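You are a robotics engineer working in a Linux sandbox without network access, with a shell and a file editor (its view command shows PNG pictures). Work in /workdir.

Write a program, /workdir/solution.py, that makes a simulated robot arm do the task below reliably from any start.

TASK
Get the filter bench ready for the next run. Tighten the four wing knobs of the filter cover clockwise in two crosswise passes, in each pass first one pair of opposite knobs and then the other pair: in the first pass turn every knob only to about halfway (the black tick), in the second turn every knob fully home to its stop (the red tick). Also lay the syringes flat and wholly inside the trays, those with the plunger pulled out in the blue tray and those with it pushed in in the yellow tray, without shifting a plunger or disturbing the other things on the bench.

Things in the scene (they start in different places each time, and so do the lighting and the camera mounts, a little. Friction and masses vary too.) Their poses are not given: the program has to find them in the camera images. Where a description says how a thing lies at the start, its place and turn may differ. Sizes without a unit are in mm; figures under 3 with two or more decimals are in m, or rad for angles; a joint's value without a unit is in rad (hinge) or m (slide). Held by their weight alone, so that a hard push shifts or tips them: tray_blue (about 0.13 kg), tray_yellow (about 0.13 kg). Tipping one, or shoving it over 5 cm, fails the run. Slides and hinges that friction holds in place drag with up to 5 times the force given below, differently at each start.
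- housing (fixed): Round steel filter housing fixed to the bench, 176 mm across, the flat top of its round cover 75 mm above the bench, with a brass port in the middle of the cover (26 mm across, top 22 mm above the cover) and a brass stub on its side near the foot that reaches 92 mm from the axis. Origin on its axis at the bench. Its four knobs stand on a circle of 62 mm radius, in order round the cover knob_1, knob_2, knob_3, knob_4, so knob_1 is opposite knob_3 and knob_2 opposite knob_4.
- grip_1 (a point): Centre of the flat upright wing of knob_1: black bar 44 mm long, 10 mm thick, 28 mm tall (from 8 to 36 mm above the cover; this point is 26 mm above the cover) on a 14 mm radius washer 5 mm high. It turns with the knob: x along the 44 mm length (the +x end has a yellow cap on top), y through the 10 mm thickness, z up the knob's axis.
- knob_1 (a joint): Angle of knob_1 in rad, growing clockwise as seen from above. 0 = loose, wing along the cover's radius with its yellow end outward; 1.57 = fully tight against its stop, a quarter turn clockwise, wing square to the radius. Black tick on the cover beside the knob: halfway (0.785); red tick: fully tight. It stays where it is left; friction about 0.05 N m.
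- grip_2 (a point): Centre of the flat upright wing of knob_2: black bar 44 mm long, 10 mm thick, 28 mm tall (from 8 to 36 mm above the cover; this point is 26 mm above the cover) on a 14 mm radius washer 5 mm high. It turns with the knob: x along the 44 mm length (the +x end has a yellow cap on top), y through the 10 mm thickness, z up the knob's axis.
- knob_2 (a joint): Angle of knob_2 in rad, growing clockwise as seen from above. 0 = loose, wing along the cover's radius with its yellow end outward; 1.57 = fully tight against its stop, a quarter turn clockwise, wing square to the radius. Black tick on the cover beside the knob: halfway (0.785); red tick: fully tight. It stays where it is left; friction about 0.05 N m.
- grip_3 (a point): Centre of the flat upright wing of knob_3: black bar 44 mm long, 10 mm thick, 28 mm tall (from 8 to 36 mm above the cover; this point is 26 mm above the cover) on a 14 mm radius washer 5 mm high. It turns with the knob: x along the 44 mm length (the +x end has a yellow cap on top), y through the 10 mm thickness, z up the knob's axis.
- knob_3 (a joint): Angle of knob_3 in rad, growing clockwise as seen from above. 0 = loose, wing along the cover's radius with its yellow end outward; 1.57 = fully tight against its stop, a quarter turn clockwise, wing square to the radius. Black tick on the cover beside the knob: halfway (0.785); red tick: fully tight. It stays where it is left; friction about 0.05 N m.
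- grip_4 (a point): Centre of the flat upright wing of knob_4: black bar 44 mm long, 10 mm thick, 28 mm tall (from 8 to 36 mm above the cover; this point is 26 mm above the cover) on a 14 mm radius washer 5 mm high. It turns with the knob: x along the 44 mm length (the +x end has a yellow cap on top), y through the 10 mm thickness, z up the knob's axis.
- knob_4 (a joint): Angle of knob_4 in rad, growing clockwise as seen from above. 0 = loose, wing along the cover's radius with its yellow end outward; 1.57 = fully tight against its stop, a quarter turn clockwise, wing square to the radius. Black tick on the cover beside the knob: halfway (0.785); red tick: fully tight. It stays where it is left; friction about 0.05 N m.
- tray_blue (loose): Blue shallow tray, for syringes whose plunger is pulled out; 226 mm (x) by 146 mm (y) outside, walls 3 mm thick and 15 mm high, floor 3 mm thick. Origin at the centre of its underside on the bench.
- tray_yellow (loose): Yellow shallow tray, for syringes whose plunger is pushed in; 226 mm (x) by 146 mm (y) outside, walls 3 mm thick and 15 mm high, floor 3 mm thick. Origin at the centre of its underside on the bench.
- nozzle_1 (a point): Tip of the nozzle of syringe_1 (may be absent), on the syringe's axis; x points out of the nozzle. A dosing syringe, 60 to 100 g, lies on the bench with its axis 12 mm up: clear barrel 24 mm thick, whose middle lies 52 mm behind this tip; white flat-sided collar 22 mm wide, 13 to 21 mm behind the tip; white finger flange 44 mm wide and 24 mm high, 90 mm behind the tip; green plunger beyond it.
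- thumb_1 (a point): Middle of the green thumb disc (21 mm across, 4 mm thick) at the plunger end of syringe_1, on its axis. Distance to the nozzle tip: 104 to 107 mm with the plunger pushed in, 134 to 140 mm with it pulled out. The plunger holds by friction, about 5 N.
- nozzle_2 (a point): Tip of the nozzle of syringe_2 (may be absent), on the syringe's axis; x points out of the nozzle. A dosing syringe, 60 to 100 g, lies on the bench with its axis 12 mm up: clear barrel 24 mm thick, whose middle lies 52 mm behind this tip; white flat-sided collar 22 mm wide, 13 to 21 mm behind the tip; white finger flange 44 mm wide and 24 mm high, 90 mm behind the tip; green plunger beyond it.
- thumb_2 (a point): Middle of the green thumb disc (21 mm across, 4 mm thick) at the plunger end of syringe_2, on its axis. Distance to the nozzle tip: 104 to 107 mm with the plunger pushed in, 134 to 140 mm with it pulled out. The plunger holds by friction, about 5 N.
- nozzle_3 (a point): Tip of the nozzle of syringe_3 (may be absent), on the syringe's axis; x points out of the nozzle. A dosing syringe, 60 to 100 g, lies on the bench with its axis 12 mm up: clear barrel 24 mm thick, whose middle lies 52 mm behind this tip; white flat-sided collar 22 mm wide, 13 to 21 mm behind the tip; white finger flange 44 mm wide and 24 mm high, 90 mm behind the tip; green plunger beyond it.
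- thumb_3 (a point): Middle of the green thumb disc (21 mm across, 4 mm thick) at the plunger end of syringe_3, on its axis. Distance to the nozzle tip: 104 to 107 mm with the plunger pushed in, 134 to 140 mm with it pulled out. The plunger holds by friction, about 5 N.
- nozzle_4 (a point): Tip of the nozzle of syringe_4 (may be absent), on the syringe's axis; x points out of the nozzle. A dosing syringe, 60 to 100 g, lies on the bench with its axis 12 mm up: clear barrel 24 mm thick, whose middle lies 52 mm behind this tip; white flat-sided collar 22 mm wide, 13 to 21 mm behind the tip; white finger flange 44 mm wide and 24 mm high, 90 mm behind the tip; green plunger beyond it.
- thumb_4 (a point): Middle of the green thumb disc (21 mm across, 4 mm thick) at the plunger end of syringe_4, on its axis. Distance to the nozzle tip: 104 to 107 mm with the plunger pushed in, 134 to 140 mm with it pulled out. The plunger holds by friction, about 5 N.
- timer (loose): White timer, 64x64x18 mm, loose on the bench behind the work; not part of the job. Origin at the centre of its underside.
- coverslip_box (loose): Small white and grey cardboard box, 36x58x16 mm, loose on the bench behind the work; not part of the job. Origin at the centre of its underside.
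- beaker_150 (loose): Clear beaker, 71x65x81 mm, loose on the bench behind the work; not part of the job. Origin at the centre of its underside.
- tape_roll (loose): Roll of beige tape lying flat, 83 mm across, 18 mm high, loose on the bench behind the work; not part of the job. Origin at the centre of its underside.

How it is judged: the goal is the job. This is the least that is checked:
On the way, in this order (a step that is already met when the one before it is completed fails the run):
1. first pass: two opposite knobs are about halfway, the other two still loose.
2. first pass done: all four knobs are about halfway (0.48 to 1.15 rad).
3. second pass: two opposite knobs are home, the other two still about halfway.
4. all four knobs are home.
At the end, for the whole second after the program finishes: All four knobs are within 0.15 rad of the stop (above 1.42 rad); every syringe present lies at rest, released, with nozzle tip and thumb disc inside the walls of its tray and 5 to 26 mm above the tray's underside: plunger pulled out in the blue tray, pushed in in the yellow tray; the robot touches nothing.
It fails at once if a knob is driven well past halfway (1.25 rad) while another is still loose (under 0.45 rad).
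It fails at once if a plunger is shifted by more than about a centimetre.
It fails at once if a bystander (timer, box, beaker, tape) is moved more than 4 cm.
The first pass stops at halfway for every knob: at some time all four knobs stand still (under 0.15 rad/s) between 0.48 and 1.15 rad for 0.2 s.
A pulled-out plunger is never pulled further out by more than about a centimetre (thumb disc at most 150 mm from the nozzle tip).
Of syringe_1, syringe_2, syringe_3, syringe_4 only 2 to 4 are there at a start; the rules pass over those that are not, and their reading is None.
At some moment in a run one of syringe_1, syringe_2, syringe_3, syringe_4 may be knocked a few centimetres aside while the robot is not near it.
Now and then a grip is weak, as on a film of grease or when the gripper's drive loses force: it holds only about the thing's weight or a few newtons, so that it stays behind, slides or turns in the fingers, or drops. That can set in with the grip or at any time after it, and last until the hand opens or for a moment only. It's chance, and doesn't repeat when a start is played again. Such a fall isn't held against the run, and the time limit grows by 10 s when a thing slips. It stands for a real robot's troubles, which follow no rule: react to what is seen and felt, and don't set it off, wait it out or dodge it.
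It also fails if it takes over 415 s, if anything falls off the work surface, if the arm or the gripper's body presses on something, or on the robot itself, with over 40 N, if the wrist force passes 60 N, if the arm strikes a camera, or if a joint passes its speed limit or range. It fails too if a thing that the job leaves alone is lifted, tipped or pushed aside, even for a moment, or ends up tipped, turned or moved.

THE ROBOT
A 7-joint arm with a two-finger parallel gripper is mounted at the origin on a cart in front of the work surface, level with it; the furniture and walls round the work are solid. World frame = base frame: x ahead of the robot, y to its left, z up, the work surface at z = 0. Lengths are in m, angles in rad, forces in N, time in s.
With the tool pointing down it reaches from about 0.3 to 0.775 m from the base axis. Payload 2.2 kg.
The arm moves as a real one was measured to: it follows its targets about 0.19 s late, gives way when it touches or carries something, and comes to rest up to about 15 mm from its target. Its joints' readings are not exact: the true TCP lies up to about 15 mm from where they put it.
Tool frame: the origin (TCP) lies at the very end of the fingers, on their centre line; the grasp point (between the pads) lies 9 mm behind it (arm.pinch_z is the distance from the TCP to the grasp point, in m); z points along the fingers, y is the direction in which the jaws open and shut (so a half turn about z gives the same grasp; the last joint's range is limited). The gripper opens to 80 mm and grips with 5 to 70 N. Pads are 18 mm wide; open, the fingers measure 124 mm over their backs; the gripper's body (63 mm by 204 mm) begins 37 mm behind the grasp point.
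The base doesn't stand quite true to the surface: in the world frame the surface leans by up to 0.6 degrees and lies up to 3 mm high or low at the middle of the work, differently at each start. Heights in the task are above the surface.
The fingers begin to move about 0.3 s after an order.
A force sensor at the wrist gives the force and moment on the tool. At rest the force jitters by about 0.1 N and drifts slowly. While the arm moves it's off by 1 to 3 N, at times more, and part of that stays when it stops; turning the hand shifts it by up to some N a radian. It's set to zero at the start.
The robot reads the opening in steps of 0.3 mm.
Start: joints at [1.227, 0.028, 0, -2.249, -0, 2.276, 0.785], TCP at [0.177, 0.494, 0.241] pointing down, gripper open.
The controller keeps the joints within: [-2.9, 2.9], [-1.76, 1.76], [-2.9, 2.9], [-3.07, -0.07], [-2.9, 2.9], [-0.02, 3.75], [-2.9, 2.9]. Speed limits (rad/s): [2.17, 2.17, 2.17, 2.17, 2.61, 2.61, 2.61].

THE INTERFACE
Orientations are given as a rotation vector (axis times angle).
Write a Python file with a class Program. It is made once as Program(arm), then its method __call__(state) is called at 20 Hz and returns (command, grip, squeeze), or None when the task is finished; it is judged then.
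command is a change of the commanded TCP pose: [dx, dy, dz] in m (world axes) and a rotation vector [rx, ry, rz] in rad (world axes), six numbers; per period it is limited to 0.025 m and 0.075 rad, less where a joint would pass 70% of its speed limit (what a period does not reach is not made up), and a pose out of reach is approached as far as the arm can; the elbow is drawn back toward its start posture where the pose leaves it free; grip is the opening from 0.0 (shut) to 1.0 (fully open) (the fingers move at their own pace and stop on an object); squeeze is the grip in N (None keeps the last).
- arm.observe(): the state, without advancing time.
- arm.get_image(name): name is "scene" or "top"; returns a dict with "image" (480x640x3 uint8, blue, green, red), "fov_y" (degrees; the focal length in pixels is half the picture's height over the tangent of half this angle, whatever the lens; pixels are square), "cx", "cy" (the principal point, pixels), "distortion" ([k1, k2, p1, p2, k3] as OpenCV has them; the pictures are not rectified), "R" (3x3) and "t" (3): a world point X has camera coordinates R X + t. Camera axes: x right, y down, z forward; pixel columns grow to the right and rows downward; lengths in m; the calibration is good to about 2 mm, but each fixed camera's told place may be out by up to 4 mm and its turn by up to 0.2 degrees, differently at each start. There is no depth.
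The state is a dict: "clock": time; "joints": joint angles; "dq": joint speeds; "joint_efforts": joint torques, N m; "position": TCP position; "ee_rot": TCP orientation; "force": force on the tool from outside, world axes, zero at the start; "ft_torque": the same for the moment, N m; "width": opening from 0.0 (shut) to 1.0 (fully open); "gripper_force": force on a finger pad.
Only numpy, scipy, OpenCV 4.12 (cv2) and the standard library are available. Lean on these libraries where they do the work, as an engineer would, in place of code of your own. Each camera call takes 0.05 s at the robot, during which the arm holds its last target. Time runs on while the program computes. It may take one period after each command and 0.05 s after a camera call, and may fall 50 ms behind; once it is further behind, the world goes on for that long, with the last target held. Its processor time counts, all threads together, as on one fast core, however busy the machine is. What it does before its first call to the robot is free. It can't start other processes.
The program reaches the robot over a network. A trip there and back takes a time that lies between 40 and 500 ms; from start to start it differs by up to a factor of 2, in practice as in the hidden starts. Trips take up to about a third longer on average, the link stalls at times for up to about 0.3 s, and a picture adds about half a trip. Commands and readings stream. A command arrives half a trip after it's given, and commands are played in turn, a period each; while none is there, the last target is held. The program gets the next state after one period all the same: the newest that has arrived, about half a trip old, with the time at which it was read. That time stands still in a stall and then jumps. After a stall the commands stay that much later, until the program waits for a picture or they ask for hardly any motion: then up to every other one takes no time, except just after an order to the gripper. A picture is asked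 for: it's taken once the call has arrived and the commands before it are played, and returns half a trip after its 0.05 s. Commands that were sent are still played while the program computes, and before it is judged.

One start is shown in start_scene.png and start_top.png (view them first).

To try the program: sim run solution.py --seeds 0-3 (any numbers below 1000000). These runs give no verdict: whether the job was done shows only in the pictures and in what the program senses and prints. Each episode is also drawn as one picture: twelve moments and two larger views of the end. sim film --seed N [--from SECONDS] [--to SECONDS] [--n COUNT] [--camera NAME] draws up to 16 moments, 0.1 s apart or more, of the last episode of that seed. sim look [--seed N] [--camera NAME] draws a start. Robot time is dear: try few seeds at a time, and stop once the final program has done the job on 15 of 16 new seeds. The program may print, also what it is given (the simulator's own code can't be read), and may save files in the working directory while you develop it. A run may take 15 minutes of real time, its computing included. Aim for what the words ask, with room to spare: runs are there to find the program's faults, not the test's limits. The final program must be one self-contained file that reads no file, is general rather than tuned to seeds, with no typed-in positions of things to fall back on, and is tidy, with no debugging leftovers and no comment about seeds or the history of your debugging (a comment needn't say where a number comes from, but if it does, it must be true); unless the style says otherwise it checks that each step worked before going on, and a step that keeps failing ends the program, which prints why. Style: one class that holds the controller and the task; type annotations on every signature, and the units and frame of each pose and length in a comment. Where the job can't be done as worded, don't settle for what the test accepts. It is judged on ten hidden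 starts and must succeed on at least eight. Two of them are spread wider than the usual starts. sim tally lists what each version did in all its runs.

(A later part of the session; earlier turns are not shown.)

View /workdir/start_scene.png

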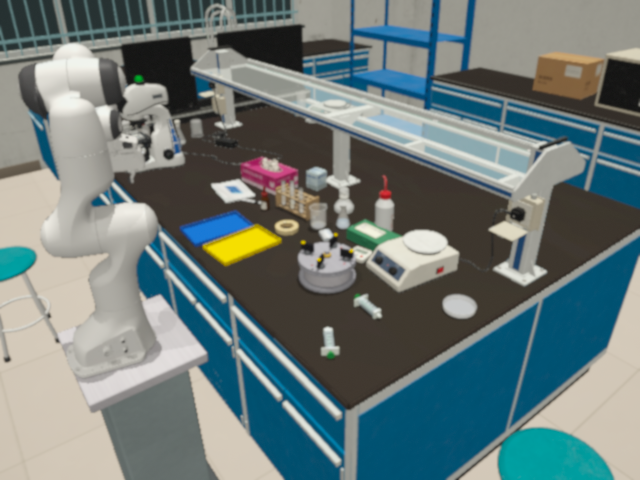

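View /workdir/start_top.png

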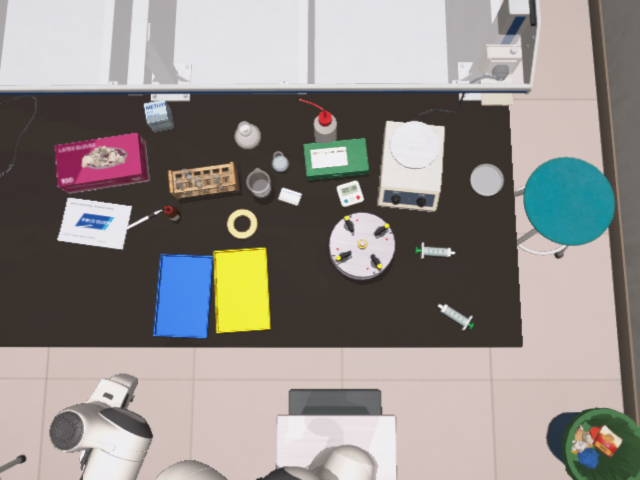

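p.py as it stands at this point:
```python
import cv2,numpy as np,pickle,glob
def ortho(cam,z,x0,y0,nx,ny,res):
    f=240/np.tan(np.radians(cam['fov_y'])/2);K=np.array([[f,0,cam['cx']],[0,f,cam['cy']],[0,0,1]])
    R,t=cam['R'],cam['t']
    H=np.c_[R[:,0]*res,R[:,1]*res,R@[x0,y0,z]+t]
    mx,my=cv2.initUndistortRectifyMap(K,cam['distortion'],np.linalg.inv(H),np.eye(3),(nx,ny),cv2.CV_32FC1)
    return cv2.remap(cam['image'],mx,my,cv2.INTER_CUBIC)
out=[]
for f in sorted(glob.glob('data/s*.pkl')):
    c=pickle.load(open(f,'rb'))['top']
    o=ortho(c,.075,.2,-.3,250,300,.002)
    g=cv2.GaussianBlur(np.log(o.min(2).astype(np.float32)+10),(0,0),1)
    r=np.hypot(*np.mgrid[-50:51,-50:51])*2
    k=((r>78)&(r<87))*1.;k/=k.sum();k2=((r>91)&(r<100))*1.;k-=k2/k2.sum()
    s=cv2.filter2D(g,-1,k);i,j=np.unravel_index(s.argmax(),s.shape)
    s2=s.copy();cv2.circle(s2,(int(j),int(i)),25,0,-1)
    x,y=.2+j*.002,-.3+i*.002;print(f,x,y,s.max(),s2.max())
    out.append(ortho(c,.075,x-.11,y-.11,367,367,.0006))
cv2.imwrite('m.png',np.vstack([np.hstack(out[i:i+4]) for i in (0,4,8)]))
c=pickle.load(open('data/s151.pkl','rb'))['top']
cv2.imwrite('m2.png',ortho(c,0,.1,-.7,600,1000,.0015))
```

```bash
cd /workdir; cat > solution.py <<'E'
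"""Tighten the filter cover's four knobs in two crosswise passes, then sort the syringes into their trays.

Lengths are in m, angles in rad, forces in N and times in s throughout.

Frames
  bench    world axes as the top camera sees them, z = 0 on the bench.
  robot    world axes as the joint readings give them: robot = bench + Program.offset.
  syringe  origin in the middle of the barrel, x toward the nozzle, y to its left.
  tool     origin at the TCP, z along the fingers, y the way the jaws open.
A tool pose is [x, y, z, yaw, pitch]: the TCP, the heading of the tool's x axis, and the tilt about the tool's
y axis away from pointing straight down. A flat pose is [x, y, yaw] of a thing lying on the bench.
"""
from collections import deque
from types import SimpleNamespace
from typing import Any, Generator, Optional

import cv2
import numpy as np
from scipy import ndimage, optimize
from scipy.spatial.transform import Rotation

Command = tuple[np.ndarray, float, float]
Steps = Generator[Command, None, Any]

# Control.
PERIOD = 0.05                   # s
LOOP_DELAY = 12                 # periods from a command to the reading that shows its effect
SERVO_GAIN = 0.16               # share of the estimated tracking error made up per period
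TRAVEL_SPEED = 0.26             # m/s, mean
LIFT_SPEED = 0.11               # m/s, mean
TURN_SPEED = 0.8                # rad/s, mean
SINK_SPEED = 0.05               # m/s, while no contact is expected
TOUCH_SPEED = 0.02              # m/s, while feeling for contact
TRAVEL_Z = 0.14                 # m, TCP above the bench, clear of the knobs
YAW_MID, YAW_SPAN = np.pi / 4, 2.5      # rad, usable tool yaw relative to the arm's azimuth
REACH = (0.31, 0.76)            # m, from the base axis
JAW_MAX = 0.08                  # m
LEVEL_AXES = np.array([True, True, False, True, True])      # all of a tool pose but its height

# Housing; heights above the bench, m.
COVER_R, COVER_Z = 0.088, 0.075
PORT_WIDTH = 0.026
KNOB_CIRCLE, KNOB_TOP, KNOB_GRIP_Z = 0.062, 0.112, 0.092
WING_THICKNESS = 0.010
CAP_RADIUS = 0.017              # m, yellow cap from its knob's axis
TICK_ASIDE = 0.023              # m, red tick from its knob's axis
HALFWAY, HOME = np.pi / 4, np.pi / 2    # rad, knob angles
STOP_TORQUE = 0.5               # N m, twice the largest friction of a knob

# Syringe, in its own frame, m.
TIP_X, FLANGE_X = 0.052, -0.038
BARREL_R, FLANGE_HALF, FLANGE_THICKNESS = 0.012, 0.022, 0.004
PULLED_OUT_X = -0.068           # a thumb disc behind this is pulled out

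# Tray, m.
TRAY_HALF = np.array([0.113, 0.073])
TRAY_WALL, TRAY_HEIGHT = 0.003, 0.015

# Maps of the bench: cell [row, column] lies at MAP_ORIGIN + CELL * [column, row], bench frame, m.
MAP_ORIGIN = np.array([0.2, -0.7])
MAP_SIZE = (375, 740)           # columns, rows
CELL = 0.002

GRASP_Z = 0.004                 # m, fingertips above the bench when they close on a syringe
AMPLE = 0.016                   # m, clearance beyond which more is of no use
MAX_TRIES = 4


class Program:
    """Controller and task. The task is a generator that yields one command per period."""

    def __init__(self, arm: Any) -> None:
        self.arm = arm
        self.state: dict = {}
        self.fresh = True                       # whether the state is newer than the one before
        self.target = np.zeros(5)               # tool pose last commanded, robot frame
        self.sent: deque = deque(maxlen=LOOP_DELAY)     # recent targets, oldest first
        self.park = np.zeros(5)                 # tool pose out of the top camera's way, robot frame
        self.offset = np.zeros(3)               # robot minus bench frame, m, found by touch
        self.opening = JAW_MAX                  # m, ordered
        self.squeeze = 20.0                     # N, ordered
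        self.housing = np.zeros(3)              # flat pose, bench frame; its x axis points at knob 0
        self.failed_grasps: list[np.ndarray] = []       # tool poses, bench frame
        self.task = self.run()

    def __call__(self, state: dict) -> Optional[Command]:
        self.fresh = not self.state or state["clock"] > self.state["clock"]
        self.state = state
        try:
            return next(self.task, None)
        except RuntimeError as error:
            self.say(f"giving up: {error}")
            return None

    def say(self, text: str) -> None:
        print(f"[{self.state['clock']:5.1f} s] {text}")

    # ------------------------------------------------------------------ task

    def run(self) -> Steps:
        self.target = self.measured()
        self.target[3] = self.wrist_yaw(self.target, 2 * np.pi)
        self.park = self.target.copy()
        self.sent.extend([self.park] * LOOP_DELAY)
        picture = self.arm.get_image("top")
        self.housing = self.find_housing(picture)
        count = len(self.find_syringes(picture))
        angles = self.knob_angles(picture)
        self.say(f"housing at {self.housing.round(3)}, knobs at {angles.round(2)}, {count} syringes")

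        yield from self.calibrate()
        for goal in (HALFWAY, HOME):
            for pair in ((0, 2), (1, 3)):
                angles, picture = yield from self.tighten(pair, goal, angles, picture)
        picture = yield from self.sort_syringes(count, picture)
        yield from self.tighten((0, 2, 1, 3), HOME, self.knob_angles(picture), picture)
        self.say("done: all knobs are home and all syringes lie in their trays")

    def look(self) -> Steps:
        """Swing out of the way and return a picture from the top camera."""
        yield from self.glide(self.park)
        yield from self.rest()
        return self.arm.get_image("top")

    # ------------------------------------------------------------------ knobs

    def calibrate(self) -> Steps:
        """Find self.offset: touch the cover, and let the jaws centre the hand on the port in two directions."""
        found = [False, False]
        dodges = [(0.012, 0.0), (-0.024, 0.0), (0.012, 0.012), (0.0, -0.024)]     # m, steps of a search pattern
        for attempt in range(2 * MAX_TRIES):
            side = attempt % 2
            if found[side]:
                continue
            pose = self.to_robot([*self.housing[:2], TRAVEL_Z, self.housing[2] + np.pi / 4 + side * np.pi / 2, 0])
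            pose[3] = self.wrist_yaw(pose, np.pi)
            self.opening = JAW_MAX
            yield from self.glide(pose)
            yield from self.rest()
            cover = COVER_Z + self.offset[2]
            touched = yield from self.descend(pose, cover + 0.03, cover - 0.03)
            height = self.measured()[2]
            if touched and height < COVER_Z + 0.02:
                self.offset[2] = height - COVER_Z
                yield from self.back_off(0.004)
                width = yield from self.move_jaws(0.0, 30.0)
                if abs(width - PORT_WIDTH) < 0.005:
                    self.offset[:2] += self.jaw_axis_error(pose)
                    found[side] = True
                yield from self.release(0.05)
            elif dodges and not any(found):
                self.offset[:2] += dodges.pop(0)
            yield from self.lift()
            if all(found):
                self.say(f"robot minus camera: {(self.offset * 1000).round(1)} mm")
                return
        raise RuntimeError("could not feel the port of the housing")

    def tighten(self, knobs: tuple[int, ...], goal: float, angles: np.ndarray, picture: dict) -> Steps:
        """Turn the knobs until the camera shows them at the goal; return all four angles and the last picture."""
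        tolerance = 0.15 if goal == HALFWAY else 0.09
        for attempt in range(MAX_TRIES + 1):
            todo = [k for k in knobs if abs(min(angles[k], HOME) - goal) > tolerance]
            if not todo:
                return angles, picture
            if attempt < MAX_TRIES:
                for knob in todo:
                    yield from self.turn_knob(knob, angles[knob], goal)
                picture = yield from self.look()
                angles = self.knob_angles(picture)
                self.say(f"knobs at {angles.round(2)}")
        raise RuntimeError(f"knobs {todo} do not reach {goal:.2f} rad")

    def turn_knob(self, knob: int, angle: float, goal: float) -> Steps:
        """Grip a knob's wing from above and turn it from `angle` to `goal` (rad, clockwise)."""
        axis, radial = self.knob_axis(knob)
        pose = self.to_robot([*axis, TRAVEL_Z, radial - (angle + goal) / 2, 0])
        loose_yaw = self.wrist_yaw(pose, np.pi) + (angle + goal) / 2       # tool yaw at knob angle 0
        pose[3] = loose_yaw - angle
        self.opening = 0.044
        yield from self.glide(pose)
        yield from self.rest()
        blocked = yield from self.descend(pose, KNOB_TOP + self.offset[2] + 0.006, KNOB_GRIP_Z + self.offset[2])
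        if blocked:
            self.say(f"knob {knob}: the fingers met something on the way down")
        else:
            width = yield from self.move_jaws(0.0, 50.0)
            if abs(width - WING_THICKNESS) < 0.004:
                self.offset[:2] += 0.5 * self.jaw_axis_error(pose)
                yield from self.twist(loose_yaw, goal)
            else:
                self.say(f"knob {knob}: no firm grip, jaws at {width * 1000:.1f} mm")
            yield from self.release(0.04)
        yield from self.lift()

    def twist(self, loose_yaw: float, goal: float) -> Steps:
        """Turn the gripped knob to halfway by the hand's yaw, or home until its stop is felt."""
        unloaded = self.state["ft_torque"][2]
        pose = self.target.copy()
        pose[3] = loose_yaw - min(goal, HOME - 0.04)
        yield from self.glide(pose, turn_speed=0.55)
        yield from self.rest()
        while goal == HOME and loose_yaw - self.target[3] < HOME + 0.2:
            if self.state["ft_torque"][2] - unloaded > STOP_TORQUE:
                break
            yield from self.send(self.target - [0, 0, 0, 0.1 * PERIOD, 0])

    def knob_axis(self, knob: int) -> tuple[np.ndarray, float]:
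        """A knob's axis (xy, m, bench frame) and the heading of the cover's radius through it (rad)."""
        radial = self.housing[2] - knob * np.pi / 2
        return self.housing[:2] + KNOB_CIRCLE * self.heading(radial), radial

    def jaw_axis_error(self, pose: np.ndarray) -> np.ndarray:
        """How far a grip on a fixed thing has drawn the hand from `pose` along the jaws (xy, m, robot frame)."""
        across = self.heading(pose[3] + np.pi / 2)
        return across * (across @ (self.measured()[:2] - pose[:2]))

    # ------------------------------------------------------------------ syringes

    def sort_syringes(self, count: int, picture: dict) -> Steps:
        """Move syringes until a picture shows all `count` of them in their trays; return that picture."""
        fewest, setbacks = count + 1, 0
        while True:
            syringes = self.find_syringes(picture)
            trays = {pulled: self.find_tray(picture, pulled) for pulled in (True, False)}
            todo = [s for s in syringes if self.tray_margin(s.pose, s.thumb_x, trays[s.pulled]) < -0.001]
            count = max(count, len(syringes))
            missing = count - len(syringes)
            if not todo and not missing:
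                return picture
            setbacks = 0 if len(todo) + missing < fewest else setbacks + 1
            fewest = min(fewest, len(todo) + missing)
            if setbacks > MAX_TRIES:
                raise RuntimeError(f"{len(todo)} syringes cannot be moved and {missing} cannot be seen")
            if todo:
                move = self.plan_move(picture, syringes, todo, trays)
                self.say(f"{len(todo)} to go; taking the one at {move.pick[:2].round(3)} by its {move.grasp.part}")
                if (yield from self.pick(move)):
                    yield from self.place(move)
            picture = yield from self.look()

    def pick(self, move: SimpleNamespace) -> Steps:
        """Feel for the bench beside a syringe, grip it and lift it; return whether it is held."""
        grasp = move.grasp
        entry, pose = self.to_robot(move.entry), self.to_robot(move.pick)
        self.opening = grasp.opening
        yield from self.glide(self.at_travel_height(entry))
        yield from self.rest()
        yield from self.descend(entry, pose[2] + 0.028, pose[2] - 0.025)
        gripped = False
        if self.measured()[2] < pose[2] + 0.013:
            yield from self.back_off(GRASP_Z)
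            if grasp.part == "flange":
                pose[2] = self.measured()[2]
                yield from self.settle(pose, 0.001)
            width = yield from self.move_jaws(0.0, grasp.squeeze)
            gripped = abs(width - grasp.width) < 0.0028
            if not gripped:
                self.say(f"bad grip, jaws at {width * 1000:.1f} mm")
                yield from self.release(grasp.opening)
        else:
            self.say("the hand met something on the way down")
        yield from self.lift()
        if not gripped:
            self.failed_grasps.append(move.pick)
            return False
        yield from self.rest()
        return self.still_holding(grasp)

    def place(self, move: SimpleNamespace) -> Steps:
        """Carry the held syringe to its tray, lower it until it touches and let go."""
        grasp, pose = move.grasp, self.to_robot(move.place)
        yield from self.glide(self.at_travel_height(pose), bulge=move.bulge)
        yield from self.rest()
        if not self.still_holding(grasp):
            return
        self.squeeze = grasp.landing_squeeze
        yield from self.descend(pose, pose[2] + 0.022, pose[2] - 0.025)
        yield from self.back_off(0.0)
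        self.still_holding(grasp)
        yield from self.release(grasp.release)
        yield from self.lift()

    def still_holding(self, grasp: SimpleNamespace) -> bool:
        held = self.width() > 0.5 * grasp.width
        if not held:
            self.say("the syringe has slipped out of the fingers")
        return held

    # ------------------------------------------------------------------ planning

    @staticmethod
    def grasps() -> list[SimpleNamespace]:
        """Ways to hold a syringe. `at` and `entry` are flat poses of the TCP in the syringe frame, when it grips
        and when it comes down; widths are in m; `cost` is the clearance (m) a plainer grasp is worth.

        The barrel is gripped where there is room for the gripper's body across the syringe. Otherwise one wing
        of the flange is pinched, which puts the body along the syringe. A light landing grip on the barrel lets
        a syringe that has turned in the fingers swing flat again.
        """
        result = []
        for x in (-0.018, -0.006, 0.006, 0.018):
            for pitch in (0.0, 0.35, -0.35):
                for opening in (0.056, 0.042):
                    at = np.array([x, 0.0, 0.0])
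                    result.append(SimpleNamespace(
                        part="barrel", at=at, entry=at, pitch=pitch, width=2 * BARREL_R, opening=opening,
                        release=0.04, squeeze=25.0, landing_squeeze=8.0,
                        cost=0.1 * abs(x + 0.006) + 0.006 * abs(pitch) + 0.25 * (0.056 - opening)))
        for side in (1, -1):
            result.append(SimpleNamespace(
                part="flange", at=np.array([FLANGE_X, side * 0.020, np.pi / 2]),
                entry=np.array([FLANGE_X, side * 0.029, np.pi / 2]), pitch=0.0, width=FLANGE_THICKNESS,
                opening=0.026, release=0.02, squeeze=40.0, landing_squeeze=40.0, cost=0.008))
        return result

    def plan_move(self, picture: dict, syringes: list[SimpleNamespace], todo: list[SimpleNamespace],
                  trays: dict[bool, np.ndarray]) -> SimpleNamespace:
        """Choose the syringe, grasp and place with the most clearance. Tool poses are in the bench frame."""
        things, floor = self.find_clutter(picture, syringes, trays)
        fixed = self.fixed_obstacles(things, trays)
        options = []
        for syringe in todo:
            others = self.blank_map()
            for other in syringes:
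                if other is not syringe:
                    self.draw_syringe(others, other)
            obstacles = fixed + [(self.distance_map(others), 2 * BARREL_R)]
            options += [self.plan_pick(syringe, grasp, obstacles) for grasp in self.grasps()]
        options.sort(key=lambda option: -option.score)
        syringe = options[0].syringe
        reserve = any(s is not syringe and s.pulled == syringe.pulled for s in todo)
        best = None
        for move in [option for option in options if option.syringe is syringe][:6]:
            if best is not None and move.score <= best.score:
                break
            move.place, room = self.plan_place(move, trays[syringe.pulled], reserve)
            move.score = min(move.score, room + 0.004)
            if best is None or move.score > best.score:
                best = move
        if best.score < -0.015:
            raise RuntimeError(f"no room to move the syringe at {syringe.pose[:2].round(3)}")
        best.bulge = self.plan_carry(best, things | floor)
        return best

    def plan_pick(self, syringe: SimpleNamespace, grasp: SimpleNamespace,
                  obstacles: list[tuple[np.ndarray, float]]) -> SimpleNamespace:
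        """Tool poses (bench frame) for one grasp, the half turn chosen that suits the wrist, and their score (m)."""
        yaw = syringe.pose[2] + grasp.at[2]
        pick = np.array([*self.transform(syringe.pose, grasp.at[None, :2])[0], GRASP_Z, yaw, grasp.pitch])
        pick[3] = self.wrist_yaw(pick, np.pi)
        pick[4] *= np.sign(np.cos(pick[3] - yaw))
        entry = np.array([*self.transform(syringe.pose, grasp.entry[None, :2])[0], *pick[2:]])
        hand = self.hand_points(grasp.width, grasp.opening, pick[4])
        room = self.clearance(np.array([pick, entry]), hand, obstacles).min()
        failures = sum(np.abs(failed - pick).max() < 0.01 or np.hypot(*(failed - pick)[:2]) < 0.006
                       for failed in self.failed_grasps)
        return SimpleNamespace(syringe=syringe, grasp=grasp, pick=pick, entry=entry, obstacles=obstacles,
                               score=min(room, AMPLE) - grasp.cost - 0.004 * failures)

    def plan_place(self, move: SimpleNamespace, tray: np.ndarray, reserve: bool) -> tuple[np.ndarray, float]:
        """The tool pose (bench frame) that lays the held syringe down with most clearance, and that clearance (m).

        With `reserve`, room is kept for a second syringe of the same kind.
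        """
        syringe, grasp = move.syringe, move.grasp
        middle = (TIP_X + syringe.thumb_x) / 2
        u, v, turn = (axis.ravel() for axis in np.meshgrid(
            np.arange(-0.072, 0.073, 0.012), np.arange(-0.042, 0.043, 0.006), np.arange(24) * np.pi / 12))
        yaw = tray[2] + turn
        spots = np.c_[self.transform(tray, np.c_[u, v]) - middle * self.heading(yaw), yaw]
        spots = spots[self.tray_margin(spots, syringe.thumb_x, tray) > 0.005]
        outline = self.syringe_outline(syringe.thumb_x)
        lying = self.clearance(np.c_[spots[:, :2], np.zeros(len(spots)), spots[:, 2]],
                               np.c_[outline, np.zeros(len(outline))], move.obstacles)

        poses = np.tile(move.pick, (len(spots), 1))
        poses[:, :2] = self.transform(spots, grasp.at[None, :2])[:, 0]
        poses[:, 2] += TRAY_WALL
        poses[:, 3] += spots[:, 2] - syringe.pose[2]
        poses[:, 3] = self.wrist_yaw(poses, 2 * np.pi)
        hand = self.hand_points(grasp.width, grasp.release, move.pick[4])
        room = np.minimum(lying, self.clearance(poses, hand, move.obstacles))
        if reserve:
            plain = np.c_[spots[:, :2], poses[:, 2], spots[:, 2]]
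            second = np.minimum(lying, self.clearance(plain, self.hand_points(2 * BARREL_R, 0.04, 0.0),
                                                      move.obstacles))
            first, rest = np.argsort(-room)[:500], np.argsort(-second)[:500]
            gaps = self.axis_gaps(spots[first], spots[rest], syringe.thumb_x) - 0.05
            paired = np.minimum(gaps, second[rest]).max(axis=1)
            poses, room = poses[first], np.minimum(room[first], np.maximum(paired, 0.1 * paired))
        best = np.argmax(room - 0.0005 * np.abs(poses[:, 3] - move.pick[3]))
        return poses[best], room[best]

    def plan_carry(self, move: SimpleNamespace, hazards: np.ndarray) -> float:
        """The bulge (m) of the carrying path that keeps it most over open bench, should the syringe drop."""
        hazards = hazards | self.disc(self.housing[:2], COVER_R)
        distance = self.distance_map(hazards)
        farthest = max(0.68, np.hypot(*move.pick[:2]), np.hypot(*move.place[:2]))
        costs = {}
        for bulge in np.arange(-0.24, 0.25, 0.02):
            path = self.path(move.pick, move.place, np.linspace(0.02, 0.98, 40), bulge)[:, :2]
            radius = np.hypot(*path.T)
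            if abs(bulge) < 0.01 or (radius.min() > 0.36 and radius.max() < farthest):
                costs[bulge] = np.mean(np.clip(0.07 - self.sample(distance, path), 0, None) ** 2) + 1e-3 * bulge ** 2
        return min(costs, key=costs.get)

    def fixed_obstacles(self, things: np.ndarray, trays: dict[bool, np.ndarray]) -> list[tuple[np.ndarray, float]]:
        """Obstacles other than syringes, each a map of the distance to it (m) and its height (m).

        The height of the other things on the bench is unknown: they count as low, and reaching over them with
        the gripper's body counts as a scant clearance.
        """
        walls = self.blank_map()
        corners = np.array([[1, 1], [1, -1], [-1, -1], [-1, 1]]) * (TRAY_HALF - TRAY_WALL / 2)
        for tray in trays.values():
            cv2.polylines(walls, [self.to_cells(self.transform(tray, corners))], True, 1)
        housing = self.distance_map(self.disc(self.housing[:2], COVER_R))
        clutter = self.distance_map(things)
        return [(self.distance_map(walls) - TRAY_WALL / 2, TRAY_HEIGHT), (housing, COVER_Z),
                (housing - 0.004, 0.03), (housing + 0.017, KNOB_TOP),
                (clutter, 0.025), (np.maximum(clutter, 0.005 + 0.12 * clutter), 0.2)]

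    def clearance(self, poses: np.ndarray, points: np.ndarray, obstacles: list[tuple[np.ndarray, float]]) -> np.ndarray:
        """Least clearance (m) of `points` (m, xyz with z up) at each of `poses` (x, y, z, yaw; bench frame).

        Poses that the arm cannot take with ease get a negative clearance.
        """
        cells = self.to_cells(self.transform(poses[:, [0, 1, 3]], points[:, :2]))
        index = cells[..., 1].clip(0, MAP_SIZE[1] - 1) * MAP_SIZE[0] + cells[..., 0].clip(0, MAP_SIZE[0] - 1)
        z = poses[:, 2:3] + points[:, 2]
        room = np.min([np.maximum(distance.ravel()[index], z - height).min(axis=1)
                       for distance, height in obstacles], axis=0)
        if poses.shape[1] == 5:
            wrist = poses[:, :2] - 0.22 * np.sin(poses[:, 4:5]) * self.heading(poses[:, 3])
            radius = np.hypot(*wrist.T)
            twist = np.abs(poses[:, 3] - np.arctan2(poses[:, 1], poses[:, 0]) - YAW_MID)
            room[(radius < REACH[0]) | (radius > REACH[1]) | (twist > YAW_SPAN)] = -1.0
        return room

    def hand_points(self, shut: float, opening: float, pitch: float) -> np.ndarray:
        """Points on the gripper and wrist (m, from the TCP, z up, yaw 0), the fingers swept from `shut` to `opening`."""
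        points = []
        for up, half, thickness in ((0.0, 0.009, 0.012), (0.012, 0.010, 0.015), (0.028, 0.011, 0.020)):
            points += [(x, side * y, up) for x in (-half, 0, half) for side in (1, -1)
                       for y in np.linspace(shut / 2, opening / 2 + thickness, 4)]
        for up in (0.046, 0.075):
            points += [(x, y, up) for x in (-0.0315, 0.0315) for y in np.linspace(-0.102, 0.102, 11)]
            points += [(x, y, up) for x in (-0.011, 0.011) for y in (-0.102, 0.102)]
        points += [(x, y, 0.12) for x in (-0.05, 0.05, 0.09) for y in (-0.03, 0.03)]
        return self.rotation(np.array([0, 0, 0, 0, pitch])).apply(np.array(points) * [1, 1, -1])

    def axis_gaps(self, first: np.ndarray, second: np.ndarray, thumb_x: float) -> np.ndarray:
        """Distances (m) between the axes of syringes at each of two sets of flat poses."""
        along = np.c_[np.linspace(thumb_x, TIP_X, 5), np.zeros(5)]
        apart = self.transform(first, along)[:, None] - second[None, :, None, :2]
        direction = self.heading(second[:, 2])[None, :, None]
        nearest = np.clip((apart * direction).sum(axis=-1, keepdims=True), thumb_x, TIP_X)
        return np.linalg.norm(apart - nearest * direction, axis=-1).min(axis=-1)

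    def tray_margin(self, poses: np.ndarray, thumb_x: float, tray: np.ndarray) -> np.ndarray:
        """How far (m) a syringe at each flat pose (bench frame) stays inside a tray's walls."""
        apart = self.transform(poses, self.syringe_outline(thumb_x)) - tray[:2]
        local = apart @ np.c_[self.heading(tray[2]), self.heading(tray[2] + np.pi / 2)]
        return (TRAY_HALF - TRAY_WALL - np.abs(local)).min(axis=(-2, -1))

    @staticmethod
    def syringe_outline(thumb_x: float) -> np.ndarray:
        """A syringe's outline from above (xy, m, syringe frame)."""
        front, back = FLANGE_X + FLANGE_THICKNESS / 2, FLANGE_X - FLANGE_THICKNESS / 2
        side = np.array([(TIP_X, 0.004), (0.039, 0.004), (0.039, BARREL_R), (0.014, BARREL_R), (-0.011, BARREL_R),
                         (front, BARREL_R), (front, FLANGE_HALF), (back, FLANGE_HALF), (back, 0.004),
                         (thumb_x + 0.002, 0.004), (thumb_x + 0.002, 0.0105), (thumb_x - 0.002, 0.0105)])
        return np.r_[side, side[::-1] * [1, -1]]

    # ------------------------------------------------------------------ vision

    def find_housing(self, picture: dict) -> np.ndarray:
        """The housing's flat pose (bench frame): roughly by its round rim and the caps, finely by the red ticks."""
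        view = self.bench_view(picture, COVER_Z)
        radius = CELL * np.hypot(*np.mgrid[-50:51, -50:51])
        inner, outer = np.abs(radius - COVER_R + 0.006) < 0.004, np.abs(radius - COVER_R - 0.007) < 0.004
        rim = cv2.filter2D(np.log(view.min(axis=2) + 10), -1, inner / inner.sum() - outer / outer.sum())
        centre = MAP_ORIGIN + CELL * np.array(cv2.minMaxLoc(rim)[3])

        quarters = np.arange(4) * np.pi / 2
        yellow = self.yellowness(self.bench_view(picture, KNOB_TOP))
        turns = np.linspace(0, np.pi / 2, 90, endpoint=False)
        caps = centre + (KNOB_CIRCLE + CAP_RADIUS) * self.heading(turns[:, None] + quarters)
        yaw = turns[np.argmax(self.sample(yellow, caps).sum(axis=1))]

        red = (view[..., 2] - view[..., 1]) / (view[..., 2] + 10)
        red = cv2.GaussianBlur(red, (0, 0), 1.0) - cv2.medianBlur(red, 5)
        ticks = KNOB_CIRCLE * self.heading(quarters) + TICK_ASIDE * self.heading(quarters - np.pi / 2)
        steps = np.linspace(-1, 1, 21)
        poses = np.stack(np.meshgrid(steps, steps, steps), axis=-1).reshape(-1, 3) * [0.005, 0.005, 0.1]
        poses += [*centre, yaw]
        scores = self.sample(red, self.transform(poses, ticks)).mean(axis=1)
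        if scores.max() < 0.015:
            raise RuntimeError("cannot see the housing")
        return poses[scores > 0.85 * scores.max()].mean(axis=0)

    def knob_angles(self, picture: dict) -> np.ndarray:
        """The four knob angles (rad, clockwise from loose), from the yellow caps."""
        yellow = self.yellowness(self.bench_view(picture, KNOB_TOP))
        turns = np.linspace(-0.7, HOME + 0.7, 150)
        angles = []
        for knob in range(4):
            axis, radial = self.knob_axis(knob)
            arc = sum(self.sample(yellow, axis + (CAP_RADIUS + step) * self.heading(radial - turns))
                      for step in (-0.002, 0.0, 0.002)) / 3
            if arc.max() < 0.2:
                raise RuntimeError(f"cannot see the cap of knob {knob}")
            angles.append(np.average(turns, weights=np.clip(arc - 0.5 * arc.max(), 0, None)))
        return np.array(angles)

    def find_tray(self, picture: dict, blue: bool) -> np.ndarray:
        """A tray's flat pose (bench frame), x along its length."""
        b, g, r = cv2.split(self.bench_view(picture, TRAY_HEIGHT / 2))
        colour = (b - r > 0.35 * b) & (b - g > 20) if blue else (np.minimum(r, g) - b > 0.4 * r)
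        mask = (colour & (np.maximum(b, g) > 75)).astype(np.uint8)
        mask = cv2.morphologyEx(mask, cv2.MORPH_OPEN, np.ones((3, 3), np.uint8))
        mask = cv2.morphologyEx(mask, cv2.MORPH_CLOSE, np.ones((5, 5), np.uint8))
        for contour in cv2.findContours(mask, cv2.RETR_EXTERNAL, cv2.CHAIN_APPROX_SIMPLE)[0]:
            centre, size, degrees = cv2.minAreaRect(contour)
            if np.abs(CELL * np.sort(size)[::-1] - 2 * TRAY_HALF).max() < 0.016:
                yaw = np.radians(degrees) + (np.pi / 2 if size[0] < size[1] else 0)
                return np.array([*(MAP_ORIGIN + CELL * np.array(centre)), yaw])
        raise RuntimeError(f"cannot see the {'blue' if blue else 'yellow'} tray")

    def find_syringes(self, picture: dict) -> list[SimpleNamespace]:
        """All syringes: flat pose (bench frame), x of the thumb disc (m, syringe frame), and whether pulled out."""
        view = self.bench_view(picture, BARREL_R)
        b, g, r = cv2.split(view)
        green = (g - np.maximum(r, b)) / (g + 20)
        white = cv2.GaussianBlur(view.min(axis=2), (0, 0), 0.6)
        count, _, stats, centres = cv2.connectedComponentsWithStats((green > 0.16).astype(np.uint8))
        found: list[SimpleNamespace] = []
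        for blob in sorted(range(1, count), key=lambda i: -stats[i, cv2.CC_STAT_AREA]):
            plunger = MAP_ORIGIN + CELL * centres[blob]
            if not 6 <= stats[blob, cv2.CC_STAT_AREA] <= 300 or np.hypot(*plunger) > 0.87:
                continue
            pose, match = self.fit_barrel(white, plunger)
            if match < 0.6 or any(np.hypot(*(pose - other.pose)[:2]) < 0.015 for other in found):
                continue
            xs = np.arange(FLANGE_X - 0.004, -0.105, -0.001)
            rod = self.sample(green, self.transform(pose, np.c_[xs, np.zeros(len(xs))]))
            lit = xs[rod > 0.5 * rod.max()]
            if rod.max() > 0.16:
                pulled = np.mean(rod[(xs < -0.062) & (xs > -0.08)] > 0.3 * rod.max()) > 0.5
                thumb_x = lit.min() if pulled else lit[lit > PULLED_OUT_X].min(initial=-0.054)
                found.append(SimpleNamespace(pose=pose, thumb_x=thumb_x + 0.001, pulled=bool(pulled), match=match))
        return found

    def fit_barrel(self, white: np.ndarray, plunger: np.ndarray) -> tuple[np.ndarray, float]:
        """The flat pose (bench frame) of the barrel next to a green spot (xy, m), and how well it matches (-1..1)."""
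        x, y = np.meshgrid(np.arange(-0.048, 0.06, CELL), np.arange(-0.026, 0.027, CELL))
        half = np.select([x > TIP_X, x > 0.039, x > FLANGE_X + 0.003, x > FLANGE_X - 0.003],
                         [0, 0.004, BARREL_R, FLANGE_HALF], 0)
        shape = ndimage.gaussian_filter(np.clip((half - np.abs(y)) / CELL + 0.5, 0, 1) * (half > 0), 0.8)
        near = (np.abs(y) < 0.019) | (np.abs(x - FLANGE_X) < 0.01)
        points, shape = np.c_[x[near], y[near]], shape[near] - shape[near].mean()

        def mismatch(poses: np.ndarray) -> np.ndarray:
            seen = self.sample(white, self.transform(poses, points))
            seen -= seen.mean(axis=-1, keepdims=True)
            return -(seen @ shape) / (np.linalg.norm(seen, axis=-1) * np.linalg.norm(shape) + 1e-6)

        yaw, ahead = (axis.ravel() for axis in np.meshgrid(np.arange(48) * np.pi / 24, np.arange(0.046, 0.085, 0.006)))
        guesses = np.c_[plunger + ahead[:, None] * self.heading(yaw), yaw]
        guess = guesses[np.argmin(mismatch(guesses))]
        simplex = guess + np.r_[np.zeros((1, 3)), np.diag([0.003, 0.003, 0.06])]
        fit = optimize.minimize(mismatch, guess, method="Nelder-Mead",
                                options={"initial_simplex": simplex, "xatol": 3e-4, "fatol": 1e-3})
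        return fit.x, -fit.fun

    def find_clutter(self, picture: dict, syringes: list[SimpleNamespace],
                     trays: dict[bool, np.ndarray]) -> tuple[np.ndarray, np.ndarray]:
        """Maps of the things on the bench that are not part of the job, and of the floor beyond its edge."""
        light = self.bench_view(picture, 0.0).max(axis=2).astype(np.uint8)
        dark = (light < np.percentile(light, 30) + 40).astype(np.uint8)
        dark = cv2.morphologyEx(dark, cv2.MORPH_OPEN, np.ones((9, 9), np.uint8))
        outline = max(cv2.findContours(dark, cv2.RETR_EXTERNAL, cv2.CHAIN_APPROX_SIMPLE)[0], key=cv2.contourArea)
        bench = cv2.erode(cv2.fillConvexPoly(self.blank_map(), cv2.convexHull(outline), 1), np.ones((7, 7), np.uint8))

        eye = -picture["R"].T @ picture["t"]
        known = self.disc(self.housing[:2], COVER_R)
        known |= self.disc(eye[:2] + (self.housing[:2] - eye[:2]) * eye[2] / (eye[2] - COVER_Z), COVER_R + 0.006)
        corners = np.array([[1, 1], [1, -1], [-1, -1], [-1, 1]]) * TRAY_HALF
        for tray in trays.values():
            cv2.fillConvexPoly(known, self.to_cells(self.transform(tray, corners)), 1)
        for syringe in syringes:
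            self.draw_syringe(known, syringe)
        known = cv2.dilate(known, np.ones((7, 7), np.uint8))
        raised = cv2.morphologyEx(light, cv2.MORPH_TOPHAT, np.ones((101, 101), np.uint8)) > 45
        things = (ndimage.binary_fill_holes(raised & (bench > 0) & (known == 0)) & (known == 0)).astype(np.uint8)
        return cv2.morphologyEx(things, cv2.MORPH_OPEN, np.ones((4, 4), np.uint8)), 1 - bench

    @staticmethod
    def bench_view(picture: dict, z: float) -> np.ndarray:
        """The picture redrawn as a map (blue, green, red) of the level plane at height z (m, bench frame)."""
        focal = picture["image"].shape[0] / 2 / np.tan(np.radians(picture["fov_y"]) / 2)
        lens = np.array([[focal, 0, picture["cx"]], [0, focal, picture["cy"]], [0, 0, 1]])
        rotation = np.asarray(picture["R"])
        cell_to_ray = np.c_[CELL * rotation[:, :2], rotation @ [*MAP_ORIGIN, z] + picture["t"]]
        maps = cv2.initUndistortRectifyMap(lens, np.asarray(picture["distortion"]), np.linalg.inv(cell_to_ray),
                                           np.eye(3), MAP_SIZE, cv2.CV_32FC1)
        return cv2.remap(picture["image"], *maps, cv2.INTER_CUBIC, borderMode=cv2.BORDER_REPLICATE).astype(np.float32)

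    @staticmethod
    def yellowness(view: np.ndarray) -> np.ndarray:
        b, g, r = cv2.split(view)
        return (np.minimum(r, g) - b) / (np.maximum(r, g) + 40)

    # ------------------------------------------------------------------ maps and geometry

    @staticmethod
    def blank_map() -> np.ndarray:
        return np.zeros(MAP_SIZE[::-1], np.uint8)

    @staticmethod
    def to_cells(points: np.ndarray) -> np.ndarray:
        """Column and row of points (xy, m, bench frame)."""
        return np.rint((points - MAP_ORIGIN) / CELL).astype(np.int32)

    @staticmethod
    def sample(chart: np.ndarray, points: np.ndarray) -> np.ndarray:
        """A map's values at points (xy, m, bench frame)."""
        cells = np.moveaxis((points - MAP_ORIGIN) / CELL, -1, 0)[::-1]
        return ndimage.map_coordinates(chart, cells, order=1, mode="nearest")

    @staticmethod
    def distance_map(mask: np.ndarray) -> np.ndarray:
        """Distance (m) to the marked cells, negative among them."""
        outside, inside = (cv2.distanceTransform(m, cv2.DIST_L2, 5) for m in (1 - mask, mask))
        return CELL * np.minimum(outside - inside, 500)

    def disc(self, centre: np.ndarray, radius: float) -> np.ndarray:
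        """A map with a disc marked on it (m, bench frame)."""
        return cv2.circle(self.blank_map(), self.to_cells(centre).tolist(), round(radius / CELL), 1, -1)

    def draw_syringe(self, chart: np.ndarray, syringe: SimpleNamespace) -> None:
        cv2.fillPoly(chart, [self.to_cells(self.transform(syringe.pose, self.syringe_outline(syringe.thumb_x)))], 1)

    @staticmethod
    def heading(yaw: Any) -> np.ndarray:
        return np.stack([np.cos(yaw), np.sin(yaw)], axis=-1)

    def transform(self, poses: np.ndarray, points: np.ndarray) -> np.ndarray:
        """Points (xy, m) given in the frame of each flat pose, in the frame that the poses are given in."""
        yaw = poses[..., None, 2]
        return (poses[..., None, :2] + points[:, :1] * self.heading(yaw)
                + points[:, 1:] * self.heading(yaw + np.pi / 2))

    @staticmethod
    def rotation(pose: np.ndarray) -> Rotation:
        return Rotation.from_euler("ZXY", [pose[3], np.pi, pose[4]])

    @staticmethod
    def wrist_yaw(poses: np.ndarray, period: float) -> np.ndarray:
        """The tool poses' yaw (rad), changed by whole periods to bring the last joint nearest to mid-range."""
        middle = np.arctan2(poses[..., 1], poses[..., 0]) + YAW_MID
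        return middle + (poses[..., 3] - middle + period / 2) % period - period / 2

    @staticmethod
    def path(start: np.ndarray, goal: np.ndarray, shares: np.ndarray, bulge: float) -> np.ndarray:
        """Tool poses at `shares` of the way round the base from start to goal, bowed outward by `bulge` (m)."""
        a, b = (np.r_[np.hypot(p[0], p[1]), np.arctan2(p[1], p[0]), p[2:]] for p in (start, goal))
        polar = a + shares[:, None] * (b - a)
        radius = polar[:, 0] + bulge * np.sin(np.pi * shares)
        return np.c_[radius * np.cos(polar[:, 1]), radius * np.sin(polar[:, 1]), polar[:, 2:]]

    def to_robot(self, pose: Any) -> np.ndarray:
        """A tool pose taken from the bench frame to the robot frame."""
        return np.asarray(pose) + [*self.offset, 0, 0]

    def at_travel_height(self, pose: np.ndarray) -> np.ndarray:
        """The tool pose (robot frame) straight above or below `pose` at which the hand travels."""
        return np.r_[pose[:2], TRAVEL_Z + self.offset[2], pose[3:]]

    # ------------------------------------------------------------------ controller (tool poses in the robot frame)

    def measured(self) -> np.ndarray:
        x_axis = Rotation.from_rotvec(self.state["ee_rot"]).as_matrix()[:, 0]
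        yaw = self.target[3] + (np.arctan2(x_axis[1], x_axis[0]) - self.target[3] + np.pi) % (2 * np.pi) - np.pi
        return np.array([*self.state["position"], yaw, np.arcsin(x_axis[2])])

    def width(self) -> float:
        """Opening of the jaws, m."""
        return self.state["width"] * JAW_MAX

    def send(self, pose: np.ndarray) -> Steps:
        """Command a tool pose for one period."""
        turn = (self.rotation(pose) * self.rotation(self.target).inv()).as_rotvec()
        command = np.r_[pose[:3] - self.target[:3], turn]
        self.target = pose.copy()
        self.sent.append(self.target)
        yield command, self.opening / JAW_MAX, self.squeeze

    def corrected(self, goal: np.ndarray, axes: Any) -> np.ndarray:
        """The next target that draws the measured pose toward `goal` on `axes`, allowing for the loop's delay."""
        shortfall = np.clip(self.sent[0] - self.measured(), -0.03, 0.03)
        return self.target + SERVO_GAIN * self.fresh * axes * (goal + shortfall - self.target)

    def glide(self, goal: np.ndarray, speed: float = TRAVEL_SPEED, turn_speed: float = TURN_SPEED,
              bulge: float = 0.0) -> Steps:
        """Move the target smoothly to `goal`; speeds are means, in m/s and rad/s."""
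        route = self.path(self.target, goal, np.linspace(0, 1, 20), bulge)
        length = np.linalg.norm(np.diff(route[:, :3], axis=0), axis=1).sum()
        turn = goal[3] - self.target[3]
        swing = np.arctan2(goal[1], goal[0]) - np.arctan2(self.target[1], self.target[0])
        duration = max(length / speed, max(abs(turn), abs(turn - swing)) / turn_speed, min(0.8, 0.3 + 8 * length))
        phases = np.linspace(0, np.pi, int(duration / PERIOD) + 2)[1:]
        for pose in self.path(self.target, goal, (1 - np.cos(phases)) / 2, bulge):
            yield from self.send(pose)

    def rest(self) -> Steps:
        """Hold the target until the arm has caught up with it."""
        for period in range(50):
            yield from self.send(self.target)
            if period >= LOOP_DELAY and self.fresh and np.abs(self.state["dq"]).max() < 0.04:
                return

    def settle(self, goal: np.ndarray, tolerance: float) -> Steps:
        """Steer the measured position to within `tolerance` (m) of `goal`, as far as that goes in 3 s."""
        for _ in range(60):
            if np.linalg.norm((self.measured() - goal)[:2]) < tolerance:
                break
            yield from self.send(self.corrected(goal, True))

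    def descend(self, pose: np.ndarray, slow_z: float, end_z: float) -> Steps:
        """Go down over `pose` to the height end_z; return whether contact stopped the hand first.

        At slow_z the hand waits until it is lined up, and goes on slowly. Heights in m, robot frame.
        """
        unloaded = self.state["force"][2]
        heights: deque = deque(maxlen=3)
        patience, overrun = 40, LOOP_DELAY
        while overrun > 0:
            now = self.measured()
            if self.fresh:
                heights.append(now[2])
            push = self.state["force"][2] - unloaded
            if push > 8.0 or (push > 3.0 and len(heights) == 3 and heights[0] - now[2] < 0.0004):
                return True
            speed = SINK_SPEED if self.target[2] > slow_z + 0.008 else TOUCH_SPEED
            if self.target[2] < slow_z and patience > 0:
                lined_up = np.hypot(*(now - pose)[:2]) < 0.002
                patience, speed = (0, speed) if lined_up else (patience - 1, 0.0)
            target = self.corrected(pose, LEVEL_AXES)
            target[2] = max(end_z, target[2] - speed * PERIOD * self.fresh)
            overrun -= target[2] <= end_z
            yield from self.send(target)
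        return False

    def back_off(self, gap: float) -> Steps:
        """Take the pressure off after a touch, and rise by `gap` (m)."""
        goal = self.measured() + [0, 0, gap, 0, 0]
        yield from self.glide(np.r_[self.target[:2], goal[2], self.target[3:]])
        for period in range(50):
            if period >= LOOP_DELAY // 2 and self.measured()[2] > goal[2] - 0.0015:
                break
            yield from self.send(self.corrected(goal, period >= LOOP_DELAY))

    def lift(self) -> Steps:
        """Rise straight up to the travelling height."""
        yield from self.glide(self.at_travel_height(self.measured()), speed=LIFT_SPEED)

    def move_jaws(self, opening: float, squeeze: float) -> Steps:
        """Order an opening (m) and a grip (N), wait until the jaws stop, and return their width (m)."""
        self.opening, self.squeeze = opening, squeeze
        before = self.width()
        widths: deque = deque(maxlen=5)
        for period in range(70):
            yield from self.send(self.target)
            if self.fresh:
                widths.append(self.width())
            started = abs(self.width() - before) > 0.002 or period > 30
            if started and len(widths) == 5 and np.ptp(widths) < 0.0005:
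                break
        return self.width()

    def release(self, opening: float) -> Steps:
        """Let the target follow the hand so that it does not spring, then open the jaws to `opening` (m)."""
        yield from self.glide(self.measured())
        yield from self.move_jaws(opening, self.squeeze)
E
cat > off.py <<'E'
import pickle,glob,time,cv2,numpy as np,sys
from solution import *
np.set_printoptions(suppress=True,precision=3,linewidth=200)
def draw(P,pic,sy,trays,mv=None):
    v=P.bench_view(pic,.012).astype(np.uint8)
    th,fl=P.find_clutter(pic,sy,trays)
    v=cv2.resize(v,None,fx=2,fy=2,interpolation=cv2.INTER_CUBIC)
    C=lambda p:np.rint((p-MAP_ORIGIN)/CELL*2+.5).astype(np.int32)
    for m,c in((th,(0,0,255)),(fl,(255,0,255))):
        for k in cv2.findContours(m,1,1)[0]: cv2.polylines(v,[k*2],True,c)
    for s in sy: cv2.polylines(v,[C(P.transform(s.pose,P.syringe_outline(s.thumb_x)))],True,(255,128,0) if s.pulled else (0,200,255))
    R=np.array([[1,1],[1,-1],[-1,-1],[-1,1]])
    for t in trays.values(): cv2.polylines(v,[C(P.transform(t,R*TRAY_HALF))],True,(255,255,255))
    for m in mv or []:
        for p in (m.pick,m.place):
            cv2.polylines(v,[C(P.transform(p[[0,1,3]],R*[.0315,.102]))],True,(0,255,0) if m.grasp.part=='barrel' else (0,0,255))
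        cv2.polylines(v,[C(P.transform(m.syringe.new,P.syringe_outline(m.syringe.thumb_x)))],True,(0,0,0))
        cv2.polylines(v,[C(P.path(m.pick,m.place,np.linspace(0,1,30),m.bulge)[:,:2])],False,(200,200,200))
    return v[140:1360,80:680]
if __name__=='__main__':
  out=[]
  for f in sorted(glob.glob('data/s*.pkl')):
    pic=pickle.load(open(f,'rb'))['top'];P=Program(None);t=time.process_time()
    P.housing=P.find_housing(pic);a=P.knob_angles(pic);sy=P.find_syringes(pic);tr={b:P.find_tray(pic,b) for b in(True,False)}
    print(f,P.housing,a,'t %.2f'%(time.process_time()-t),[(round(s.match,2),round(1e3*(TIP_X-s.thumb_x))) for s in sy])
    cl=P.find_clutter(pic,sy,tr);P0=P.find_clutter;P.find_clutter=lambda *a:cl
    cur=[SimpleNamespace(**vars(s)) for s in sy];todo=list(cur);mv=[]
    while todo:
        t=time.process_time();m=P.plan_move(pic,cur,todo,tr);s=m.syringe
        yaw=s.pose[2]+m.place[3]-m.pick[3];s.new=np.r_[m.place[:2]-P.transform(np.array([0,0,yaw]),m.grasp.at[None,:2])[0],yaw];s.pose=s.new
        todo=[x for x in todo if x is not s];mv.append(m)
        print('    ',m.grasp.part,m.grasp.at,m.grasp.pitch,m.grasp.opening,'score %.1f'%(m.score*1e3),'margin %.1f'%(1e3*P.tray_margin(s.pose,s.thumb_x,tr[s.pulled])),'t %.2f'%(time.process_time()-t))
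    out.append(cv2.putText(draw(P,pic,sy,tr,mv).copy(),f,(5,20),0,.7,(0,0,255)))
  for k in range(0,15,3): cv2.imwrite(f'm{k//3}.png',np.hstack(out[k:k+3]))
E
python3 off.py
```

```text
data/s100.pkl [0.601 0.005 0.462] [-0.25  -0.022 -0.092 -0.286] t 0.59 [(np.float64(0.96), 140), (np.float64(0.97), 108), (np.float64(0.95), 106)]
     barrel [-0.006  0.     0.   ] 0.0 0.056 score 16.0 margin 38.0 t 0.14
     barrel [-0.006  0.     0.   ] 0.0 0.056 score 16.0 margin 17.7 t 0.74
     flange [-0.038 -0.02   1.571] 0.0 0.026 score 8.0 margin 23.0 t 0.07
data/s104.pkl [ 0.554 -0.004  0.511] [-0.12  -0.147  0.023 -0.174] t 0.36 [(np.float64(0.94), 142), (np.float64(0.95), 140), (np.float64(0.95), 109), (np.float64(0.93), 107)]
     barrel [0.006 0.    0.   ] 0.0 0.056 score 14.5 margin 11.0 t 0.85
     barrel [-0.006  0.     0.   ] 0.0 0.056 score 16.0 margin 21.3 t 0.27
     barrel [-0.006  0.     0.   ] 0.0 0.056 score 16.0 margin 20.6 t 0.08
     flange [-0.038 -0.02   1.571] 0.0 0.026 score 4.0 margin 11.2 t 0.07
data/s106.pkl [ 0.564 -0.047  0.82 ] [-0.061 -0.077 -0.142 -0.097] t 0.26 [(np.float64(0.95), 139), (np.float64(0.94), 111)]
     barrel [-0.006  0.     0.   ] 0.0 0.056 score 16.0 margin 23.8 t 0.10
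     barrel [-0.006  0.     0.   ] 0.0 0.056 score 16.0 margin 32.2 t 0.07
data/s111.pkl [ 0.508 -0.061  0.983] [-0.213 -0.213 -0.117 -0.186] t 0.37 [(np.float64(0.92), 143), (np.float64(0.94), 138), (np.float64(0.94), 109), (np.float64(0.96), 109)]
     barrel [0.006 0.    0.   ] 0.0 0.056 score 14.5 margin 10.8 t 0.76
     barrel [-0.006  0.     0.   ] 0.0 0.056 score 14.8 margin 17.0 t 0.14
     barrel [-0.006  0.     0.   ] 0.0 0.056 score 16.0 margin 20.6 t 0.28
     barrel [-0.006  0.     0.   ] 0.0 0.056 score 16.0 margin 19.8 t 0.09
data/s116.pkl [ 0.48  -0.1    0.817] [-0.19  -0.108 -0.079 -0.064] t 0.31 [(np.float64(0.96), 139), (np.float64(0.97), 107)]
     barrel [-0.006  0.     0.   ] 0.0 0.056 score 16.0 margin 38.5 t 0.10
     flange [-0.038 -0.02   1.571] 0.0 0.026 score 8.0 margin 42.0 t 0.09
data/s119.pkl [ 0.6   -0.06   0.491] [-0.219 -0.074 -0.034 -0.294] t 0.37 [(np.float64(0.92), 140), (np.float64(0.94), 138), (np.float64(0.94), 110)]
     barrel [-0.006  0.     0.   ] 0.0 0.056 score 14.5 margin 9.7 t 0.78
     flange [-0.038  0.02   1.571] 0.0 0.026 score 8.0 margin 19.3 t 0.10
     barrel [0.018 0.    0.   ] -0.35 0.056 score 0.3 margin 31.8 t 0.09
data/s123.pkl [ 0.598 -0.047  0.381] [-0.062 -0.163 -0.04  -0.14 ] t 0.43 [(np.float64(0.96), 143), (np.float64(0.95), 144), (np.float64(0.96), 109), (np.float64(0.96), 109)]
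     barrel [-0.006  0.     0.   ] 0.0 0.056 score 16.0 margin 16.6 t 0.32
     barrel [-0.018  0.     0.   ] 0.0 0.056 score 13.4 margin 10.6 t 0.40
     barrel [-0.006  0.     0.   ] -0.35 0.056 score 13.9 margin 20.6 t 0.10
     barrel [0.006 0.    0.   ] -0.35 0.056 score 11.9 margin 15.4 t 0.05
data/s124.pkl [0.654 0.114 0.784] [-0.087  0.065 -0.021 -0.141] t 0.23 [(np.float64(0.96), 143), (np.float64(0.96), 107)]
     barrel [-0.006  0.     0.   ] 0.0 0.056 score 16.0 margin 36.5 t 0.08
     barrel [-0.006  0.     0.   ] 0.0 0.056 score 16.0 margin 32.5 t 0.08
data/s134.pkl [0.539 0.002 1.057] [-0.251 -0.083 -0.084 -0.14 ] t 0.40 [(np.float64(0.96), 142), (np.float64(0.96), 139), (np.float64(0.96), 110), (np.float64(0.96), 107)]
     barrel [-0.006  0.     0.   ] 0.0 0.056 score 14.5 margin 17.0 t 0.67
     barrel [-0.006  0.     0.   ] 0.0 0.056 score 16.0 margin 20.3 t 0.31
     flange [-0.038 -0.02   1.571] 0.0 0.026 score 4.0 margin 23.3 t 0.08
     barrel [-0.018  0.     0.   ] 0.35 0.056 score 1.9 margin 14.5 t 0.05
data/s137.pkl [ 0.556 -0.015  1.136] [-0.205 -0.121  0.063 -0.136] t 0.32 [(np.float64(0.96), 143), (np.float64(0.97), 138), (np.float64(0.97), 108), (np.float64(0.96), 107)]
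     barrel [0.006 0.    0.   ] 0.0 0.056 score 14.8 margin 10.8 t 0.67
     barrel [-0.006  0.     0.   ] 0.0 0.056 score 16.0 margin 21.0 t 0.25
     flange [-0.038 -0.02   1.571] 0.0 0.026 score 8.0 margin 17.0 t 0.07
     flange [-0.038 -0.02   1.571] 0.0 0.026 score -6.0 margin 21.4 t 0.07
data/s148.pkl [ 0.549 -0.003  0.72 ] [-0.045  0.032 -0.122 -0.244] t 0.26 [(np.float64(0.94), 139), (np.float64(0.94), 109)]
     flange [-0.038 -0.02   1.571] 0.0 0.026 score 8.0 margin 38.5 t 0.09
     barrel [-0.006  0.     0.   ] 0.0 0.056 score 1.1 margin 32.2 t 0.08
data/s151.pkl [ 0.516 -0.079  0.921] [-0.248 -0.059 -0.061 -0.162] t 0.96 [(np.float64(0.92), 143), (np.float64(0.95), 141), (np.float64(0.88), 110), (np.float64(0.94), 109), (np.float64(0.64), 117), (np.float64(0.63), 155)]
     barrel [-0.006  0.     0.   ] 0.0 0.056 score 13.4 margin 10.6 t 1.41
     barrel [-0.006  0.     0.   ] 0.0 0.056 score 16.0 margin 20.3 t 0.30
     flange [-0.038 -0.02   1.571] 0.0 0.026 score 8.0 margin 6.0 t 0.27
     flange [-0.038 -0.02   1.571] 0.0 0.026 score -4.4 margin 7.5 t 0.25
Traceback (most recent call last):
  File "/workdir/off.py", line 29, in <module>
    t=time.process_time();m=P.plan_move(pic,cur,todo,tr);s=m.syringe
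                            ~~~~~~~~~~~^^^^^^^^^^^^^^^^^
  File "/workdir/solution.py", line 342, in plan_move
    raise RuntimeError(f"no room to move the syringe at {syringe.pose[:2].round(3)}")
RuntimeError: no room to move the syringe at [ 0.883 -0.075]
```

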